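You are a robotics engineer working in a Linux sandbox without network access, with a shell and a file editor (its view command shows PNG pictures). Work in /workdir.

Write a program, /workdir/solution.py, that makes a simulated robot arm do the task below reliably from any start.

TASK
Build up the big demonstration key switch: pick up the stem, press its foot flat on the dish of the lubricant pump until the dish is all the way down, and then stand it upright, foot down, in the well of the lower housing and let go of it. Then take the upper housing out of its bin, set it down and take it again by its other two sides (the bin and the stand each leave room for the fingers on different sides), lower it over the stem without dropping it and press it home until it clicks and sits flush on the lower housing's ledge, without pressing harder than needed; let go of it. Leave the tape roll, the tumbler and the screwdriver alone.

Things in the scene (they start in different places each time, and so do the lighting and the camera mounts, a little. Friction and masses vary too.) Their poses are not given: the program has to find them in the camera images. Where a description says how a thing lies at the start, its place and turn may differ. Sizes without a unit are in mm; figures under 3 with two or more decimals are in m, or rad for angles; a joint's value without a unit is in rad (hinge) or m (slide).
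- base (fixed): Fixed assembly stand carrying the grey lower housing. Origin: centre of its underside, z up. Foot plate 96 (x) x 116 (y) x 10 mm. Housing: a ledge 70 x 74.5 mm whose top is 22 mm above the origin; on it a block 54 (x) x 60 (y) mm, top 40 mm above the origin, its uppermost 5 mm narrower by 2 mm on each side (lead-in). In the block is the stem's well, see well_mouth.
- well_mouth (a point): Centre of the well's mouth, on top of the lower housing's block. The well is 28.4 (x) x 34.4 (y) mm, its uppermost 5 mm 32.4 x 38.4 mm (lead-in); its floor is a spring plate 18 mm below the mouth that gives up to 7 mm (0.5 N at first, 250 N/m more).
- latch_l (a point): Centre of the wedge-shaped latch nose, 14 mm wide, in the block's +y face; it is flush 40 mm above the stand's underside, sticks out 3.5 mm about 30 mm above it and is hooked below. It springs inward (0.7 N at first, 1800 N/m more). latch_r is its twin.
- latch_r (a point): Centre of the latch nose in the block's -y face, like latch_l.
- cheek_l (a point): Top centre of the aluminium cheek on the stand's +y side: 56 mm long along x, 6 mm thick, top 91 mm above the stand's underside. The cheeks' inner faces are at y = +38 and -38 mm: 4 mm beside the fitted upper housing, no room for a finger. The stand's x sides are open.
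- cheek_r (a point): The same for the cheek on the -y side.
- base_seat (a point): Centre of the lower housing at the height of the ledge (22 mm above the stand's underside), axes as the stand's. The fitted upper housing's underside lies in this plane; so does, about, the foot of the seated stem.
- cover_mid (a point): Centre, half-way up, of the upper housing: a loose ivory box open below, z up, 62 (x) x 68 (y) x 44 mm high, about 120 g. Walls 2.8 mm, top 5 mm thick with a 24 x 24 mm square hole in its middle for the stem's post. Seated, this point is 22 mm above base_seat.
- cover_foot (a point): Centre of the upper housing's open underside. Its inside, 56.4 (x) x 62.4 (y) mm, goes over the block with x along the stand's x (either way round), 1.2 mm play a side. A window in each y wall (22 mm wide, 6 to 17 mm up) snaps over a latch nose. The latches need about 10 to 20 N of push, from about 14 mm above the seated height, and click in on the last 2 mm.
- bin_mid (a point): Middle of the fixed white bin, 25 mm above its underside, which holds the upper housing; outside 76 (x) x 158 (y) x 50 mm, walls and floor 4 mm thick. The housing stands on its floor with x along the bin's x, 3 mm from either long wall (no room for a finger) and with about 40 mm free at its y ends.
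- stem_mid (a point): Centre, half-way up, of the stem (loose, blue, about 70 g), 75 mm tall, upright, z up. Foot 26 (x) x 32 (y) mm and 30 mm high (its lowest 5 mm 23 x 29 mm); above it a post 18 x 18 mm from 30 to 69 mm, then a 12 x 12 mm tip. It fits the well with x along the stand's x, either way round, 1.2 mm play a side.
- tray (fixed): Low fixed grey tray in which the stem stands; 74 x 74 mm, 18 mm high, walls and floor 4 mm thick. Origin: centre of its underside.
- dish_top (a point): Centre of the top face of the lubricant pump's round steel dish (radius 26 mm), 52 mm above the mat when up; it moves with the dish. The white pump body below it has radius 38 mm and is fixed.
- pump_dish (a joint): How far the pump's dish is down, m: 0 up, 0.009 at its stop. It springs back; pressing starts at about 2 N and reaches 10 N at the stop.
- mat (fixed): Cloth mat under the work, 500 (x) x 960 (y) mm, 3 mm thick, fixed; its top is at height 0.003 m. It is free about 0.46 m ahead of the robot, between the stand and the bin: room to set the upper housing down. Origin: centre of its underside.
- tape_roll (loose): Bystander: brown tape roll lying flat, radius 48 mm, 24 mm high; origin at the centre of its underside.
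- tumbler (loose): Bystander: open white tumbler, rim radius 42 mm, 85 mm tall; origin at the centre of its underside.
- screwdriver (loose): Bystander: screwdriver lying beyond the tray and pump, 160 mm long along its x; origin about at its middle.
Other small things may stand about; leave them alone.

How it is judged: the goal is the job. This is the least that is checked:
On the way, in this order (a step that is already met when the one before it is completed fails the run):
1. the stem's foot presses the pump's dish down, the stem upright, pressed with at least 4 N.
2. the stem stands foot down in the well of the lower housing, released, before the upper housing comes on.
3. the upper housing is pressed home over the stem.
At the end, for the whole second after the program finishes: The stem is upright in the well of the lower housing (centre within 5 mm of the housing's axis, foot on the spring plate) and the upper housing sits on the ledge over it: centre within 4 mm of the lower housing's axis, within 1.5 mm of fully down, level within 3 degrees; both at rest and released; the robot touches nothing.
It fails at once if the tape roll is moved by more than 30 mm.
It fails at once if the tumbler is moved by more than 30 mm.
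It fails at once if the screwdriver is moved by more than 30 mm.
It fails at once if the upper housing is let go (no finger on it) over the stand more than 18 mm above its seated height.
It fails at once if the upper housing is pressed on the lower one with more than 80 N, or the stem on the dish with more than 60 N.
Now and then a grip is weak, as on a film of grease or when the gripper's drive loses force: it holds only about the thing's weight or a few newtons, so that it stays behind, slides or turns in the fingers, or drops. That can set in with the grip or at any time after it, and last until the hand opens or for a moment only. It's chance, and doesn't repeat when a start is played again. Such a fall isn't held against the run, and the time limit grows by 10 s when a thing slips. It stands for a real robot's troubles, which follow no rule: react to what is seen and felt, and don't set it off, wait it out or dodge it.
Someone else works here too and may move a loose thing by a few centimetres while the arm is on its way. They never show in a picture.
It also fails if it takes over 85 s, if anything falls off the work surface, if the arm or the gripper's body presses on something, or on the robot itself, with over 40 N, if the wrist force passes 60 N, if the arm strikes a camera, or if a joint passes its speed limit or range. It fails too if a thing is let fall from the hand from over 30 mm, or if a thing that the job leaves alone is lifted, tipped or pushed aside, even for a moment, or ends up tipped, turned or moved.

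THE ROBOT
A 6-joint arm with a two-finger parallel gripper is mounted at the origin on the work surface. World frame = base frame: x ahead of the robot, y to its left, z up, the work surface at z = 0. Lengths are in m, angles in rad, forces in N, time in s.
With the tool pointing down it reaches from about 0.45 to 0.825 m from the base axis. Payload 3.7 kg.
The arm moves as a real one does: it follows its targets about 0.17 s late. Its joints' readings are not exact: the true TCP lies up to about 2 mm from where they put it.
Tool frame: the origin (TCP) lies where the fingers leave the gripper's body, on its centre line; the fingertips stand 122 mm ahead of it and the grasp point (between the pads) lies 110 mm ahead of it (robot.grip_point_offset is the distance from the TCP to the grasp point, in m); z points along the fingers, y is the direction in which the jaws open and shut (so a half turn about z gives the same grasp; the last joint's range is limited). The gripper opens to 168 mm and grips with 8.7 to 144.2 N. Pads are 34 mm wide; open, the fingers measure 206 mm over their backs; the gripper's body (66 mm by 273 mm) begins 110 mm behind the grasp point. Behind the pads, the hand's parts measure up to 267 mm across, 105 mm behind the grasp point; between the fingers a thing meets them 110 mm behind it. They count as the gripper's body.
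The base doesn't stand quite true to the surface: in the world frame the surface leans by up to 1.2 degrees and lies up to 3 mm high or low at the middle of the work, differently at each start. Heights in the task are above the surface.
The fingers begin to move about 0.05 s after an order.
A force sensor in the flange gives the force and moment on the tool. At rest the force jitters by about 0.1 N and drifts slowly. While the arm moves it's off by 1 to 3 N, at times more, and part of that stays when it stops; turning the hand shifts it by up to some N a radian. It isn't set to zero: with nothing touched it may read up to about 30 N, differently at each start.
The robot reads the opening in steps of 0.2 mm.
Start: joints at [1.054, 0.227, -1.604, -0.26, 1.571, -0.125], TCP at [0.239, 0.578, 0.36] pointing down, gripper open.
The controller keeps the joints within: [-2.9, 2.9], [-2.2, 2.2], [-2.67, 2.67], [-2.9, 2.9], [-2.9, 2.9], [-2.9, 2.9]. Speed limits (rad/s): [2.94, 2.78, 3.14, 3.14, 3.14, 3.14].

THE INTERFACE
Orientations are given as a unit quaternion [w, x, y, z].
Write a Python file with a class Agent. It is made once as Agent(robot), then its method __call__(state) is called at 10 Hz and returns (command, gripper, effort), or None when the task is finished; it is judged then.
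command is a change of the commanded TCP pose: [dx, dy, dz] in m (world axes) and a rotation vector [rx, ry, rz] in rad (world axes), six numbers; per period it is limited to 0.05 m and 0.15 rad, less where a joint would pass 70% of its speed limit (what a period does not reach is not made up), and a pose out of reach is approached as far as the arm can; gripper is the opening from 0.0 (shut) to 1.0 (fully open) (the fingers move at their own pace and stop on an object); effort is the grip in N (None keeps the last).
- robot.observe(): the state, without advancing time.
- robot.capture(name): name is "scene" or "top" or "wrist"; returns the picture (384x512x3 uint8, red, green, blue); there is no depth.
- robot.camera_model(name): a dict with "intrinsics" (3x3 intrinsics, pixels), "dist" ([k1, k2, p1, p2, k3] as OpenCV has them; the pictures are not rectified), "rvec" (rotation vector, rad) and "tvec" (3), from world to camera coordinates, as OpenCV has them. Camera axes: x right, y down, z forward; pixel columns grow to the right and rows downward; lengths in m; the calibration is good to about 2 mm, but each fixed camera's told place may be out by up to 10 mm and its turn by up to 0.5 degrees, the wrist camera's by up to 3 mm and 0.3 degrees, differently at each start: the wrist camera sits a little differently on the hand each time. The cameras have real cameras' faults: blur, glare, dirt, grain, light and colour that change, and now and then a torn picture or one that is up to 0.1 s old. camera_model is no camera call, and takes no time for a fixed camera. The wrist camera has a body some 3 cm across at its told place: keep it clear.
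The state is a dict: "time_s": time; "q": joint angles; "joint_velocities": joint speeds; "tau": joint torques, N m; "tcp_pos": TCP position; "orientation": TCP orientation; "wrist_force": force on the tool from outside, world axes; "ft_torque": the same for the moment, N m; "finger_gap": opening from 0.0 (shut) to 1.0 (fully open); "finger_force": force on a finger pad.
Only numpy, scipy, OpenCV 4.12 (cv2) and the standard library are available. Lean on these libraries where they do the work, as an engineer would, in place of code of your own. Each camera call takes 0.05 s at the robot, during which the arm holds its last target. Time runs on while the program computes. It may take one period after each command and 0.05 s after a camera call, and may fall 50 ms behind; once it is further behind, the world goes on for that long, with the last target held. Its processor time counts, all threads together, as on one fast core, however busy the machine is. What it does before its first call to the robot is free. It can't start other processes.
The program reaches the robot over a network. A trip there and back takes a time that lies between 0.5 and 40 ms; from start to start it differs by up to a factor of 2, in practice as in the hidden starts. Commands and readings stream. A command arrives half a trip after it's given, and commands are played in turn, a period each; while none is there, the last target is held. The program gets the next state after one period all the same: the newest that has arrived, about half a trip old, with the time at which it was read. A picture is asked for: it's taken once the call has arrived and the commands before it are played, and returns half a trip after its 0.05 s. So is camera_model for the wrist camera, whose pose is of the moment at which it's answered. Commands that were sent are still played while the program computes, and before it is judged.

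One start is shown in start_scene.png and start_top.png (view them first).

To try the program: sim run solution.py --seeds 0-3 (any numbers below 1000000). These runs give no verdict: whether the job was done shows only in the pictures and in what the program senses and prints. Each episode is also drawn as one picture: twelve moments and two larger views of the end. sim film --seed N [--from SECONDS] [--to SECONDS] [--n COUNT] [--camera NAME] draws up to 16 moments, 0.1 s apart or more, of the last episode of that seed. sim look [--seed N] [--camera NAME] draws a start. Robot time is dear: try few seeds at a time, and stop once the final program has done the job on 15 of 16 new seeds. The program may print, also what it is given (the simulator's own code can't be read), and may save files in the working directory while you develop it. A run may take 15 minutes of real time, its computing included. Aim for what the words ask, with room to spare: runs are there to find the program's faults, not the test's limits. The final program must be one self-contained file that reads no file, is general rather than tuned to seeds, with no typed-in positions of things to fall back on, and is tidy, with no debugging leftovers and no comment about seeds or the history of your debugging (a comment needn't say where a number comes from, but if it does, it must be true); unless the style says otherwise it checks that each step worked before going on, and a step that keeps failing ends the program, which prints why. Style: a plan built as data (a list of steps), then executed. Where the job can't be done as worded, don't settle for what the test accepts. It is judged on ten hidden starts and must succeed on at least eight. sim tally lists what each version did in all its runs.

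View /workdir/start_scene.png

View /workdir/start_top.png

```bash
cd /workdir; ls -la; sim --help; sim run --help; sim look --help; sim film --help; nproc; python3 -V
```

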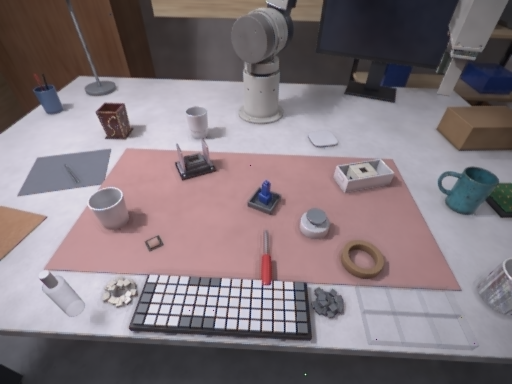

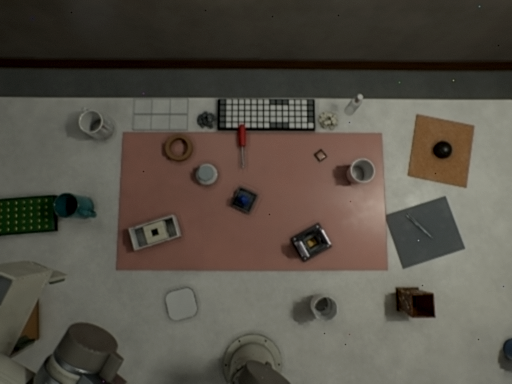

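```text
total 440
drwxr-xr-x  3 agent agent   4096 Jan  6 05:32 .
drwxr-xr-x 23 root  root    4096 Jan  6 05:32 ..
drwxr-xr-x  2 agent agent   4096 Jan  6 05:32 pics
-rw-r--r--  1 agent agent 209231 Jan  1  1970 start_scene.png
-rw-r--r--  1 agent agent 221747 Jan  1  1970 start_top.png
usage: sim [-h] {run,look,film,tally} ...

positional arguments:
  {run,look,film,tally}

options:
  -h, --help            show this help message and exit
usage: sim run [-h] [--seeds SEEDS] [--film] program

positional arguments:
  program

options:
  -h, --help     show this help message and exit
  --seeds SEEDS
  --film
usage: sim look [-h] [--seed SEED] [--camera CAMERA]

options:
  -h, --help       show this help message and exit
  --seed SEED
  --camera CAMERA
usage: sim film [-h] [--seed SEED] [--from START] [--to STOP] [--n N]
                [--camera CAMERA]

options:
  -h, --help       show this help message and exit
  --seed SEED
  --from START
  --to STOP
  --n N
  --camera CAMERA
4
Python 3.13.15
```

```bash
cd /workdir; ls pics; for s in 1 2 3 4 5 6; do sim look --seed $s --camera top; done; sim look --seed 1 --camera wrist; sim look --seed 1; ls pics; sim tally; python3 -c "import cv2,scipy,numpy;print(cv2.__version__,scipy.__version__,numpy.__version__)"; pip list 2>/dev/null
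```

```text
picture: /workdir/pics/look_1.png
picture: /workdir/pics/look_2.png
picture: /workdir/pics/look_3.png
picture: /workdir/pics/look_4.png
picture: /workdir/pics/look_5.png
picture: /workdir/pics/look_6.png
picture: /workdir/pics/look_7.png
picture: /workdir/pics/look_8.png
look_1.png
look_2.png
look_3.png
look_4.png
look_5.png
look_6.png
look_7.png
look_8.png
no runs yet
4.12.0 1.16.1 2.3.5
```

```bash
cd /workdir; python3 -c "
import cv2,numpy as np
ims=[cv2.imread(f'pics/look_{i}.png') for i in range(1,9)]
print([i.shape for i in ims])
cv2.imwrite('m.png',np.vstack([np.hstack(ims[i:i+2]) for i in (0,2,4,6)]))"
```

View /workdir/m.png

```text
[(384, 512, 3), (384, 512, 3), (384, 512, 3), (384, 512, 3), (384, 512, 3), (384, 512, 3), (384, 512, 3), (384, 512, 3)]
```

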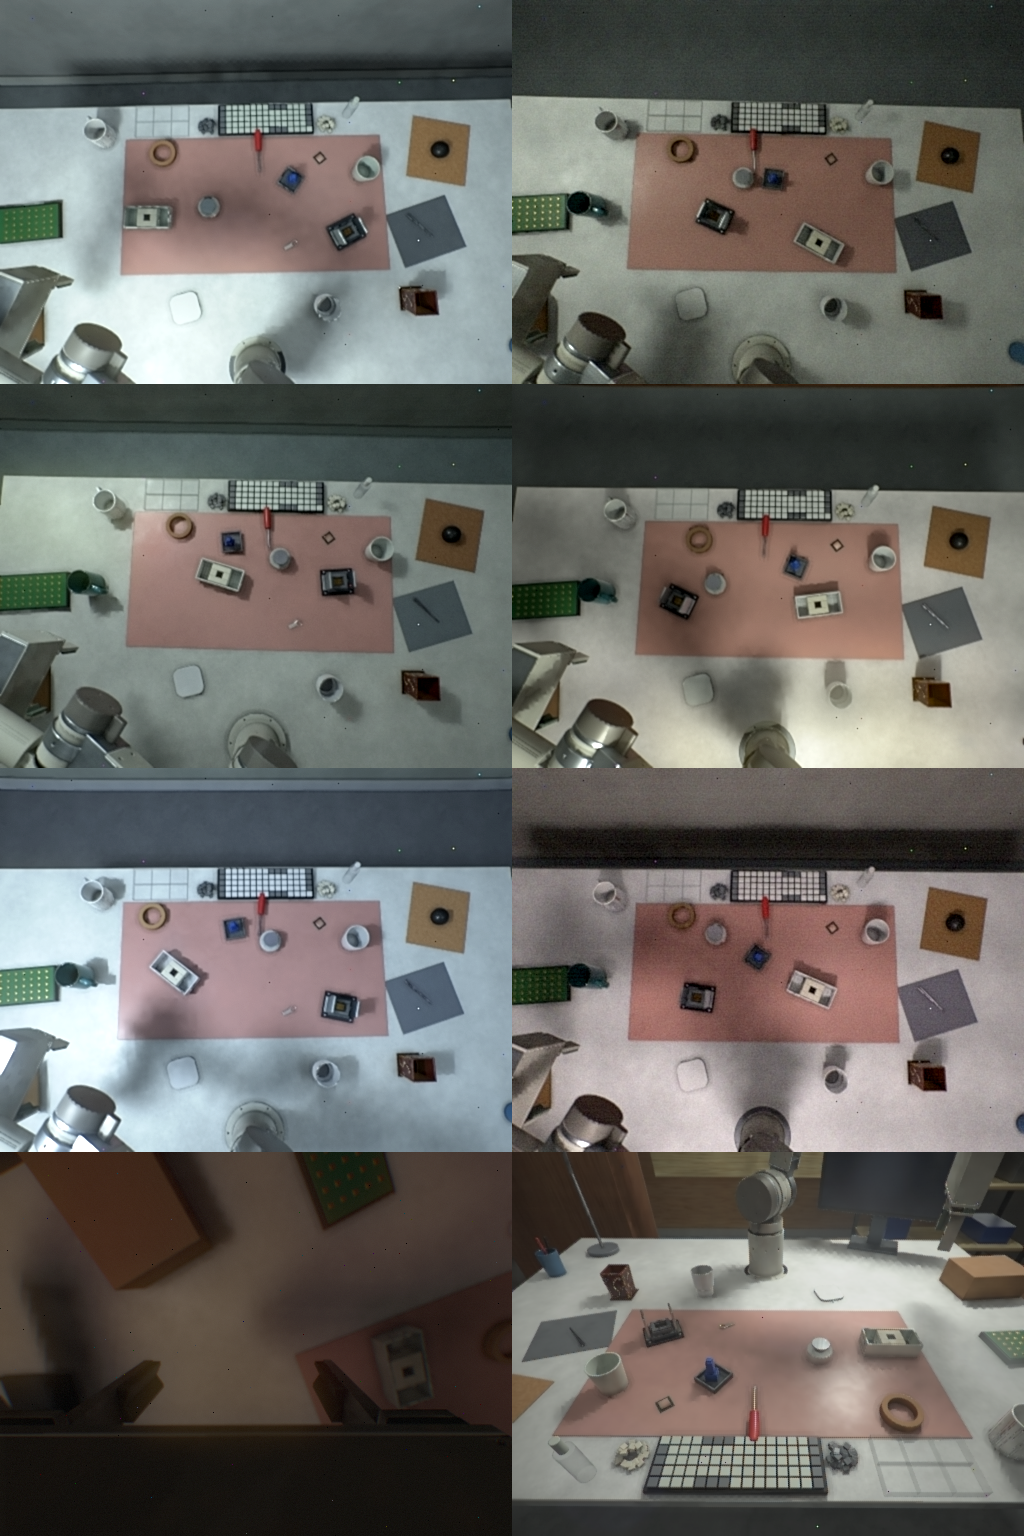

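```bash
cd /workdir; mkdir -p dev data; cat > dev/probe.py <<'E'
import numpy as np, cv2, pickle, time
from scipy.spatial.transform import Rotation as Rot
np.set_printoptions(precision=4,suppress=True,linewidth=150)
class Agent:
    def __init__(s,robot):
        s.r=robot; s.g=s.run(); s.log=[]
        print([a for a in dir(robot) if not a.startswith('_')], robot.grip_point_offset)
    def snap(s,n):
        im=s.r.capture(n); m=s.r.camera_model(n); st=s.r.observe()
        s.log.append((n,im,m,st))
    def move(s,p,R):
        while True:
            d=p-s.p; w=(R*s.R.inv()).as_rotvec()
            k=max(np.linalg.norm(d)/.025,np.linalg.norm(w)/.1,1)
            s.p=s.p+d/k; s.R=Rot.from_rotvec(w/k)*s.R
            yield np.r_[d/k,w/k],1.0,None
            st=s.st; print('%.2f'%st['time_s'],s.p,st['tcp_pos'],st['wrist_force'])
            if k==1: break
        for i in range(5):
            yield np.zeros(6),1.0,None
            st=s.st; print('%.2f'%st['time_s'],s.p,st['tcp_pos'],st['wrist_force'])
        print('q',st['q'])
    def run(s):
        st=s.st; print(st)
        for n in ('top','scene','wrist'):
            s.snap(n); print(n,s.log[-1][2])
        s.p=np.array(st['tcp_pos']); s.R=Rot.from_quat(st['orientation'],scalar_first=True)
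        print(s.R.as_matrix())
        m=s.log[-1][2]; Rc=cv2.Rodrigues(np.array(m['rvec']))[0]; c=-Rc.T@np.array(m['tvec']).ravel()
        print('cam in tool',s.R.inv().apply(c-s.p),s.R.as_matrix().T@Rc.T)
        x=s.R.as_matrix()[:,0]; yaw=np.arctan2(x[1],x[0]); print('yaw',yaw)
        y0=np.round(yaw/np.pi)*np.pi
        R0=Rot.from_euler('z',y0)*Rot.from_euler('x',np.pi)
        for p in ([.55,.3,.33],[.55,.1,.33],[.55,-.1,.33],[.55,-.3,.33],[.55,-.3,.26]):
            yield from s.move(np.array(p),R0)
            s.snap('wrist'); s.snap('wrist'); s.snap('top'); s.snap('scene')
        pickle.dump(s.log,open('/workdir/data/probe.pkl','wb'))
    def __call__(s,st):
        s.st=st
        return next(s.g,None)
E
sim run dev/probe.py --seeds 1
```

```text
seed 1: ran (10.3 s)
  peaks (forces smoothed over 0.04 s; joint_speed as a share of its limit): {'wrist_N': 3.81, 'joint_speed': 0.2}
  printed:
    ['Unreachable', 'camera_model', 'capture', 'grip_point_offset', 'observe'] 0.1104
    {'time_s': 0.0, 'q': array([ 1.0539,  0.2272, -1.605 , -0.2595,  1.5708, -0.1251]), 'joint_velocities': array([-0.0005,  0.0006, -0.0033, -0.0012,  0.0029,  0.0024]), 'tau': array([ -0.7327, -44.5261,  33.7084,  -8.8265,  -0.0326,   0.0145]), 'tcp_pos': array([0.2385, 0.5774, 0.3595]), 'orientation': array([ 0.0004,  0.8312,  0.5559, -0.0008]), 'wrist_force': array([  2.0108, -13.2779,  -5.9635]), 'ft_torque': array([-0.1404,  0.0556, -0.164 ]), 'finger_force': 0.0, 'finger_gap': 1.000493988810856}
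    top {'intrinsics': array([[340.928,   0.   , 255.5  ],
           [  0.   , 340.928, 191.5  ],
           [  0.   ,   0.   ,   1.   ]]), 'dist': array([-0.05,  0.06,  0.  ,  0.  ,  0.  ]), 'rvec': array([ 2.1273, -2.1708,  0.1428]), 'tvec': array([0.019 , 0.5919, 1.1646])}
    scene {'intrinsics': array([[278.9333,   0.    , 255.7667],
           [  0.    , 278.9333, 191.7667],
           [  0.    ,   0.    ,   1.    ]]), 'dist': array([0., 0., 0., 0., 0.]), 'rvec': array([ 1.7061,  1.7209, -0.7735]), 'tvec': array([-0.0087, -0.3321,  1.2477])}
    wrist {'intrinsics': array([[214.8107,   0.    , 255.5   ],
           [  0.    , 214.8107, 191.5   ],
           [  0.    ,   0.    ,   1.    ]]), 'dist': array([0., 0., 0., 0., 0.]), 'rvec': array([-2.7938,  0.5545,  0.0825]), 'tvec': array([-0.0179,  0.5603,  0.6507])}
    [[ 0.3818  0.9242 -0.0009]
     [ 0.9242 -0.3818 -0.0016]
     [-0.0018 -0.0002 -1.    ]]
    cam in tool [ 0.1016  0.0177 -0.0985] [[-0.     -0.9565 -0.2916]
     [ 1.     -0.0002  0.0007]
     [-0.0007 -0.2916  0.9565]]
    yaw 1.1790087747994096
    0.33 [0.2571 0.5608 0.3577] [0.2386 0.5773 0.3595] [  0.5198 -11.8215  -5.1185]
    0.42 [0.2758 0.5443 0.356 ] [0.2446 0.5718 0.358 ] [ -0.7809 -10.5966  -4.8911]
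    0.53 [0.2944 0.5277 0.3542] [0.2604 0.5579 0.3567] [  0.267  -10.7356  -5.3264]
    0.62 [0.313  0.5111 0.3524] [0.2794 0.5416 0.3563] [  0.4633 -12.1239  -6.0192]
    0.72 [0.3316 0.4945 0.3507] [0.2983 0.525  0.355 ] [  0.1327 -13.9793  -8.881 ]
    0.82 [0.3502 0.4779 0.3489] [0.3169 0.5084 0.3532] [ -0.4654 -13.9737  -6.5853]
    0.93 [0.3689 0.4613 0.3471] [0.3354 0.4918 0.3514] [ -1.8683 -13.8854  -7.489 ]
    1.02 [0.3875 0.4447 0.3454] [0.354  0.4752 0.3497] [ -1.9028 -14.6812  -5.8276]
    1.12 [0.4061 0.4282 0.3436] [0.3726 0.4586 0.3479] [ -2.2797 -14.3394  -6.566 ]
    1.23 [0.4247 0.4116 0.3419] [0.3912 0.442  0.3463] [ -3.3665 -14.1911  -5.9251]
    1.32 [0.4434 0.395  0.3401] [0.4097 0.4254 0.3453] [ -1.9515 -14.2502  -4.8894]
    1.43 [0.462  0.3784 0.3383] [0.4281 0.4086 0.3432] [ -0.3029 -13.1633  -7.0088]
    1.52 [0.4806 0.3618 0.3366] [0.4463 0.3918 0.3407] [ -3.4509 -14.2576  -5.6248]
    1.62 [0.4992 0.3452 0.3348] [0.4649 0.3752 0.339 ] [ -5.1692 -12.8342  -7.1727]
    1.73 [0.5178 0.3286 0.333 ] [0.4835 0.3586 0.3373] [ -6.2898 -14.3618  -6.1115]
    1.82 [0.5365 0.3121 0.3313] [0.5021 0.3421 0.3355] [ -4.6436 -12.7265  -3.7951]
    1.93 [0.55 0.3  0.33] [0.5206 0.3255 0.3338] [ -3.9428 -14.0271  -5.1107]
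    2.02 [0.55 0.3  0.33] [0.5372 0.3103 0.3318] [ -4.6933 -15.0697  -6.6382]
    2.12 [0.55 0.3  0.33] [0.5468 0.3013 0.33  ] [ -4.9009 -14.5617  -6.354 ]
    2.23 [0.55 0.3  0.33] [0.549 0.3   0.33 ] [ -5.6748 -12.6507  -6.5715]
    2.33 [0.55 0.3  0.33] [0.5494 0.3005 0.331 ] [ -6.5028 -13.2657  -5.9825]
    2.42 [0.55 0.3  0.33] [0.5495 0.3007 0.3314] [ -6.4408 -13.151   -6.3781]
    q [ 0.3763  0.2559 -1.6623 -0.3497  1.5695  0.3747]
    2.86 [0.55  0.275 0.33 ] [0.5499 0.3006 0.331 ] [ -6.5914 -10.933   -6.3616]
    2.96 [0.55 0.25 0.33] [0.55   0.2919 0.3296] [ -7.8972 -10.5701  -6.0849]
    3.06 [0.55  0.225 0.33 ] [0.5499 0.2705 0.3293] [ -7.1671 -13.6673  -7.6539]
    3.16 [0.55 0.2  0.33] [0.5507 0.2455 0.3312] [ -5.0703 -14.3322  -5.6371]
    3.26 [0.55  0.175 0.33 ] [0.5509 0.2204 0.3319] [ -5.4165 -12.4967  -6.7938]
    3.36 [0.55 0.15 0.33] [0.5509 0.1954 0.3319] [ -8.4103 -13.3542  -6.439 ]
    3.46 [0.55  0.125 0.33 ] [0.5509 0.1704 0.3318] [ -6.6423 -13.4068  -5.0811]
    3.56 [0.55 0.1  0.33] [0.5508 0.1454 0.3318] [ -7.4402 -13.5875  -7.0161]
    3.66 [0.55 0.1  0.33] [0.5508 0.1206 0.3319] [ -6.7797 -15.2365  -7.6652]
    3.76 [0.55 0.1  0.33] [0.5508 0.104  0.3323] [ -5.7634 -16.1511  -6.7651]
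    3.86 [0.55 0.1  0.33] [0.5507 0.1003 0.3319] [ -6.4489 -13.8886  -6.7627]
    3.96 [0.55 0.1  0.33] [0.5503 0.1007 0.3314] [ -6.7404 -13.0471  -6.3302]
    4.06 [0.55 0.1  0.33] [0.5501 0.101  0.3312] [ -6.3569 -12.847   -5.9635]
    q [ 0.0419  0.0627 -1.8899 -0.3842  1.5703  0.041 ]
    4.49 [0.55  0.075 0.33 ] [0.5501 0.1006 0.3308] [ -6.5622 -10.9266  -5.3216]
    4.59 [0.55 0.05 0.33] [0.55   0.0919 0.3297] [ -6.3286 -10.8215  -5.4559]
    4.69 [0.55  0.025 0.33 ] [0.5502 0.0709 0.3297] [ -4.8059 -14.1803  -7.445 ]
    4.79 [0.55 0.   0.33] [0.5505 0.046  0.3304] [ -6.9904 -13.7833  -5.2656]
    4.89 [ 0.55  -0.025  0.33 ] [0.5506 0.0208 0.3307] [ -5.9951 -13.731   -6.6171]
    4.99 [ 0.55 -0.05  0.33] [ 0.5506 -0.0042  0.3307] [ -6.6086 -14.0215  -4.6936]
    5.09 [ 0.55  -0.075  0.33 ] [ 0.55   -0.0291  0.3305] [ -7.1352 -12.7757  -5.4599]
    5.19 [ 0.55 -0.1   0.33] [ 0.5499 -0.0541  0.3306] [ -6.042  -13.699   -4.4615]
    5.29 [ 0.55 -0.1   0.33] [ 0.5499 -0.0788  0.3307] [ -7.1159 -16.5685  -5.9807]
    5.39 [ 0.55 -0.1   0.33] [ 0.5496 -0.0955  0.3301] [ -7.3251 -17.0624  -7.1672]
    5.49 [ 0.55 -0.1   0.33] [ 0.5496 -0.0993  0.3301] [ -6.3198 -14.4721  -6.2534]
    5.59 [ 0.55 -0.1   0.33] [ 0.55   -0.0991  0.3306] [ -6.3368 -13.1737  -5.9887]
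    5.69 [ 0.55 -0.1   0.33] [ 0.5501 -0.0988  0.3309] [ -6.7347 -13.4396  -5.97  ]
    5.79 [ 0.55 -0.1   0.33] [ 0.5502 -0.0988  0.331 ] [ -6.7499 -13.5711  -5.9898]
    q [-0.3178  0.0621 -1.8911 -0.3844  1.5711 -0.3193]
    6.22 [ 0.55  -0.125  0.33 ] [ 0.5502 -0.0998  0.331 ] [ -7.021  -10.8868  -5.9821]
    6.33 [ 0.55 -0.15  0.33] [ 0.5506 -0.1083  0.3316] [ -7.1743 -10.0864  -6.9597]
    6.42 [ 0.55  -0.175  0.33 ] [ 0.5509 -0.1294  0.3318] [ -4.6709 -11.0526  -5.2302]
    6.53 [ 0.55 -0.2   0.33] [ 0.5507 -0.1544  0.3313] [ -5.7902 -13.7953  -5.9054]
    6.62 [ 0.55  -0.225  0.33 ] [ 0.5505 -0.1796  0.3311] [ -5.5673 -13.381   -6.5181]
    6.72 [ 0.55 -0.25  0.33] [ 0.5504 -0.2046  0.3311] [ -6.8801 -15.0666  -5.0865]
    6.83 [ 0.55  -0.275  0.33 ] [ 0.5503 -0.2296  0.3311] [ -7.0323 -12.8124  -7.9478]
    6.92 [ 0.55 -0.3   0.33] [ 0.5503 -0.2546  0.3311] [ -8.1284 -12.3803  -6.2392]
    7.03 [ 0.55 -0.3   0.33] [ 0.5502 -0.2794  0.331 ] [ -6.4681 -15.5153  -5.1082]
    7.12 [ 0.55 -0.3   0.33] [ 0.5493 -0.2957  0.3293] [ -7.3084 -15.6912  -5.2881]
    7.22 [ 0.55 -0.3   0.33] [ 0.5492 -0.2993  0.329 ] [ -6.7903 -14.502   -7.2074]
    7.33 [ 0.55 -0.3   0.33] [ 0.5499 -0.2992  0.3305] [ -6.7963 -13.8057  -5.5423]
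    7.42 [ 0.55 -0.3   0.33] [ 0.5503 -0.299   0.3312] [ -6.7376 -13.609   -5.7175]
    7.53 [ 0.55 -0.3   0.33] [ 0.5503 -0.299   0.3314] [ -6.9572 -13.5064  -6.0547]
    q [-0.6228  0.2555 -1.6629 -0.35    1.5716 -0.6239]
    7.96 [ 0.55  -0.3    0.305] [ 0.5504 -0.2995  0.3312] [ -6.7217 -13.0083  -5.241 ]
    8.06 [ 0.55 -0.3   0.28] [ 0.5516 -0.3006  0.3248] [ -7.3006 -11.5229  -1.6434]
    8.16 [ 0.55 -0.3   0.26] [ 0.5515 -0.3005  0.304 ] [ -4.6951 -14.0921  -5.5046]
    8.26 [ 0.55 -0.3   0.26] [ 0.5508 -0.3001  0.2797] [ -6.7542 -14.2858  -7.6239]
    8.36 [ 0.55 -0.3   0.26] [ 0.5497 -0.2993  0.2633] [ -7.4838 -13.5335  -9.782 ]
    8.46 [ 0.55 -0.3   0.26] [ 0.55   -0.2996  0.2608] [ -6.6506 -13.1751  -6.8529]
    8.56 [ 0.55 -0.3   0.26] [ 0.5507 -0.3001  0.2624] [ -6.5674 -13.4078  -5.579 ]
    8.66 [ 0.55 -0.3   0.26] [ 0.5506 -0.3     0.2626] [ -6.8081 -13.3569  -5.8358]
    q [-0.6239  0.3476 -1.776  -0.5569  1.5716 -0.624 ]
seed 1 drawn, picture: /workdir/pics/film_1_1.png
1 run
```

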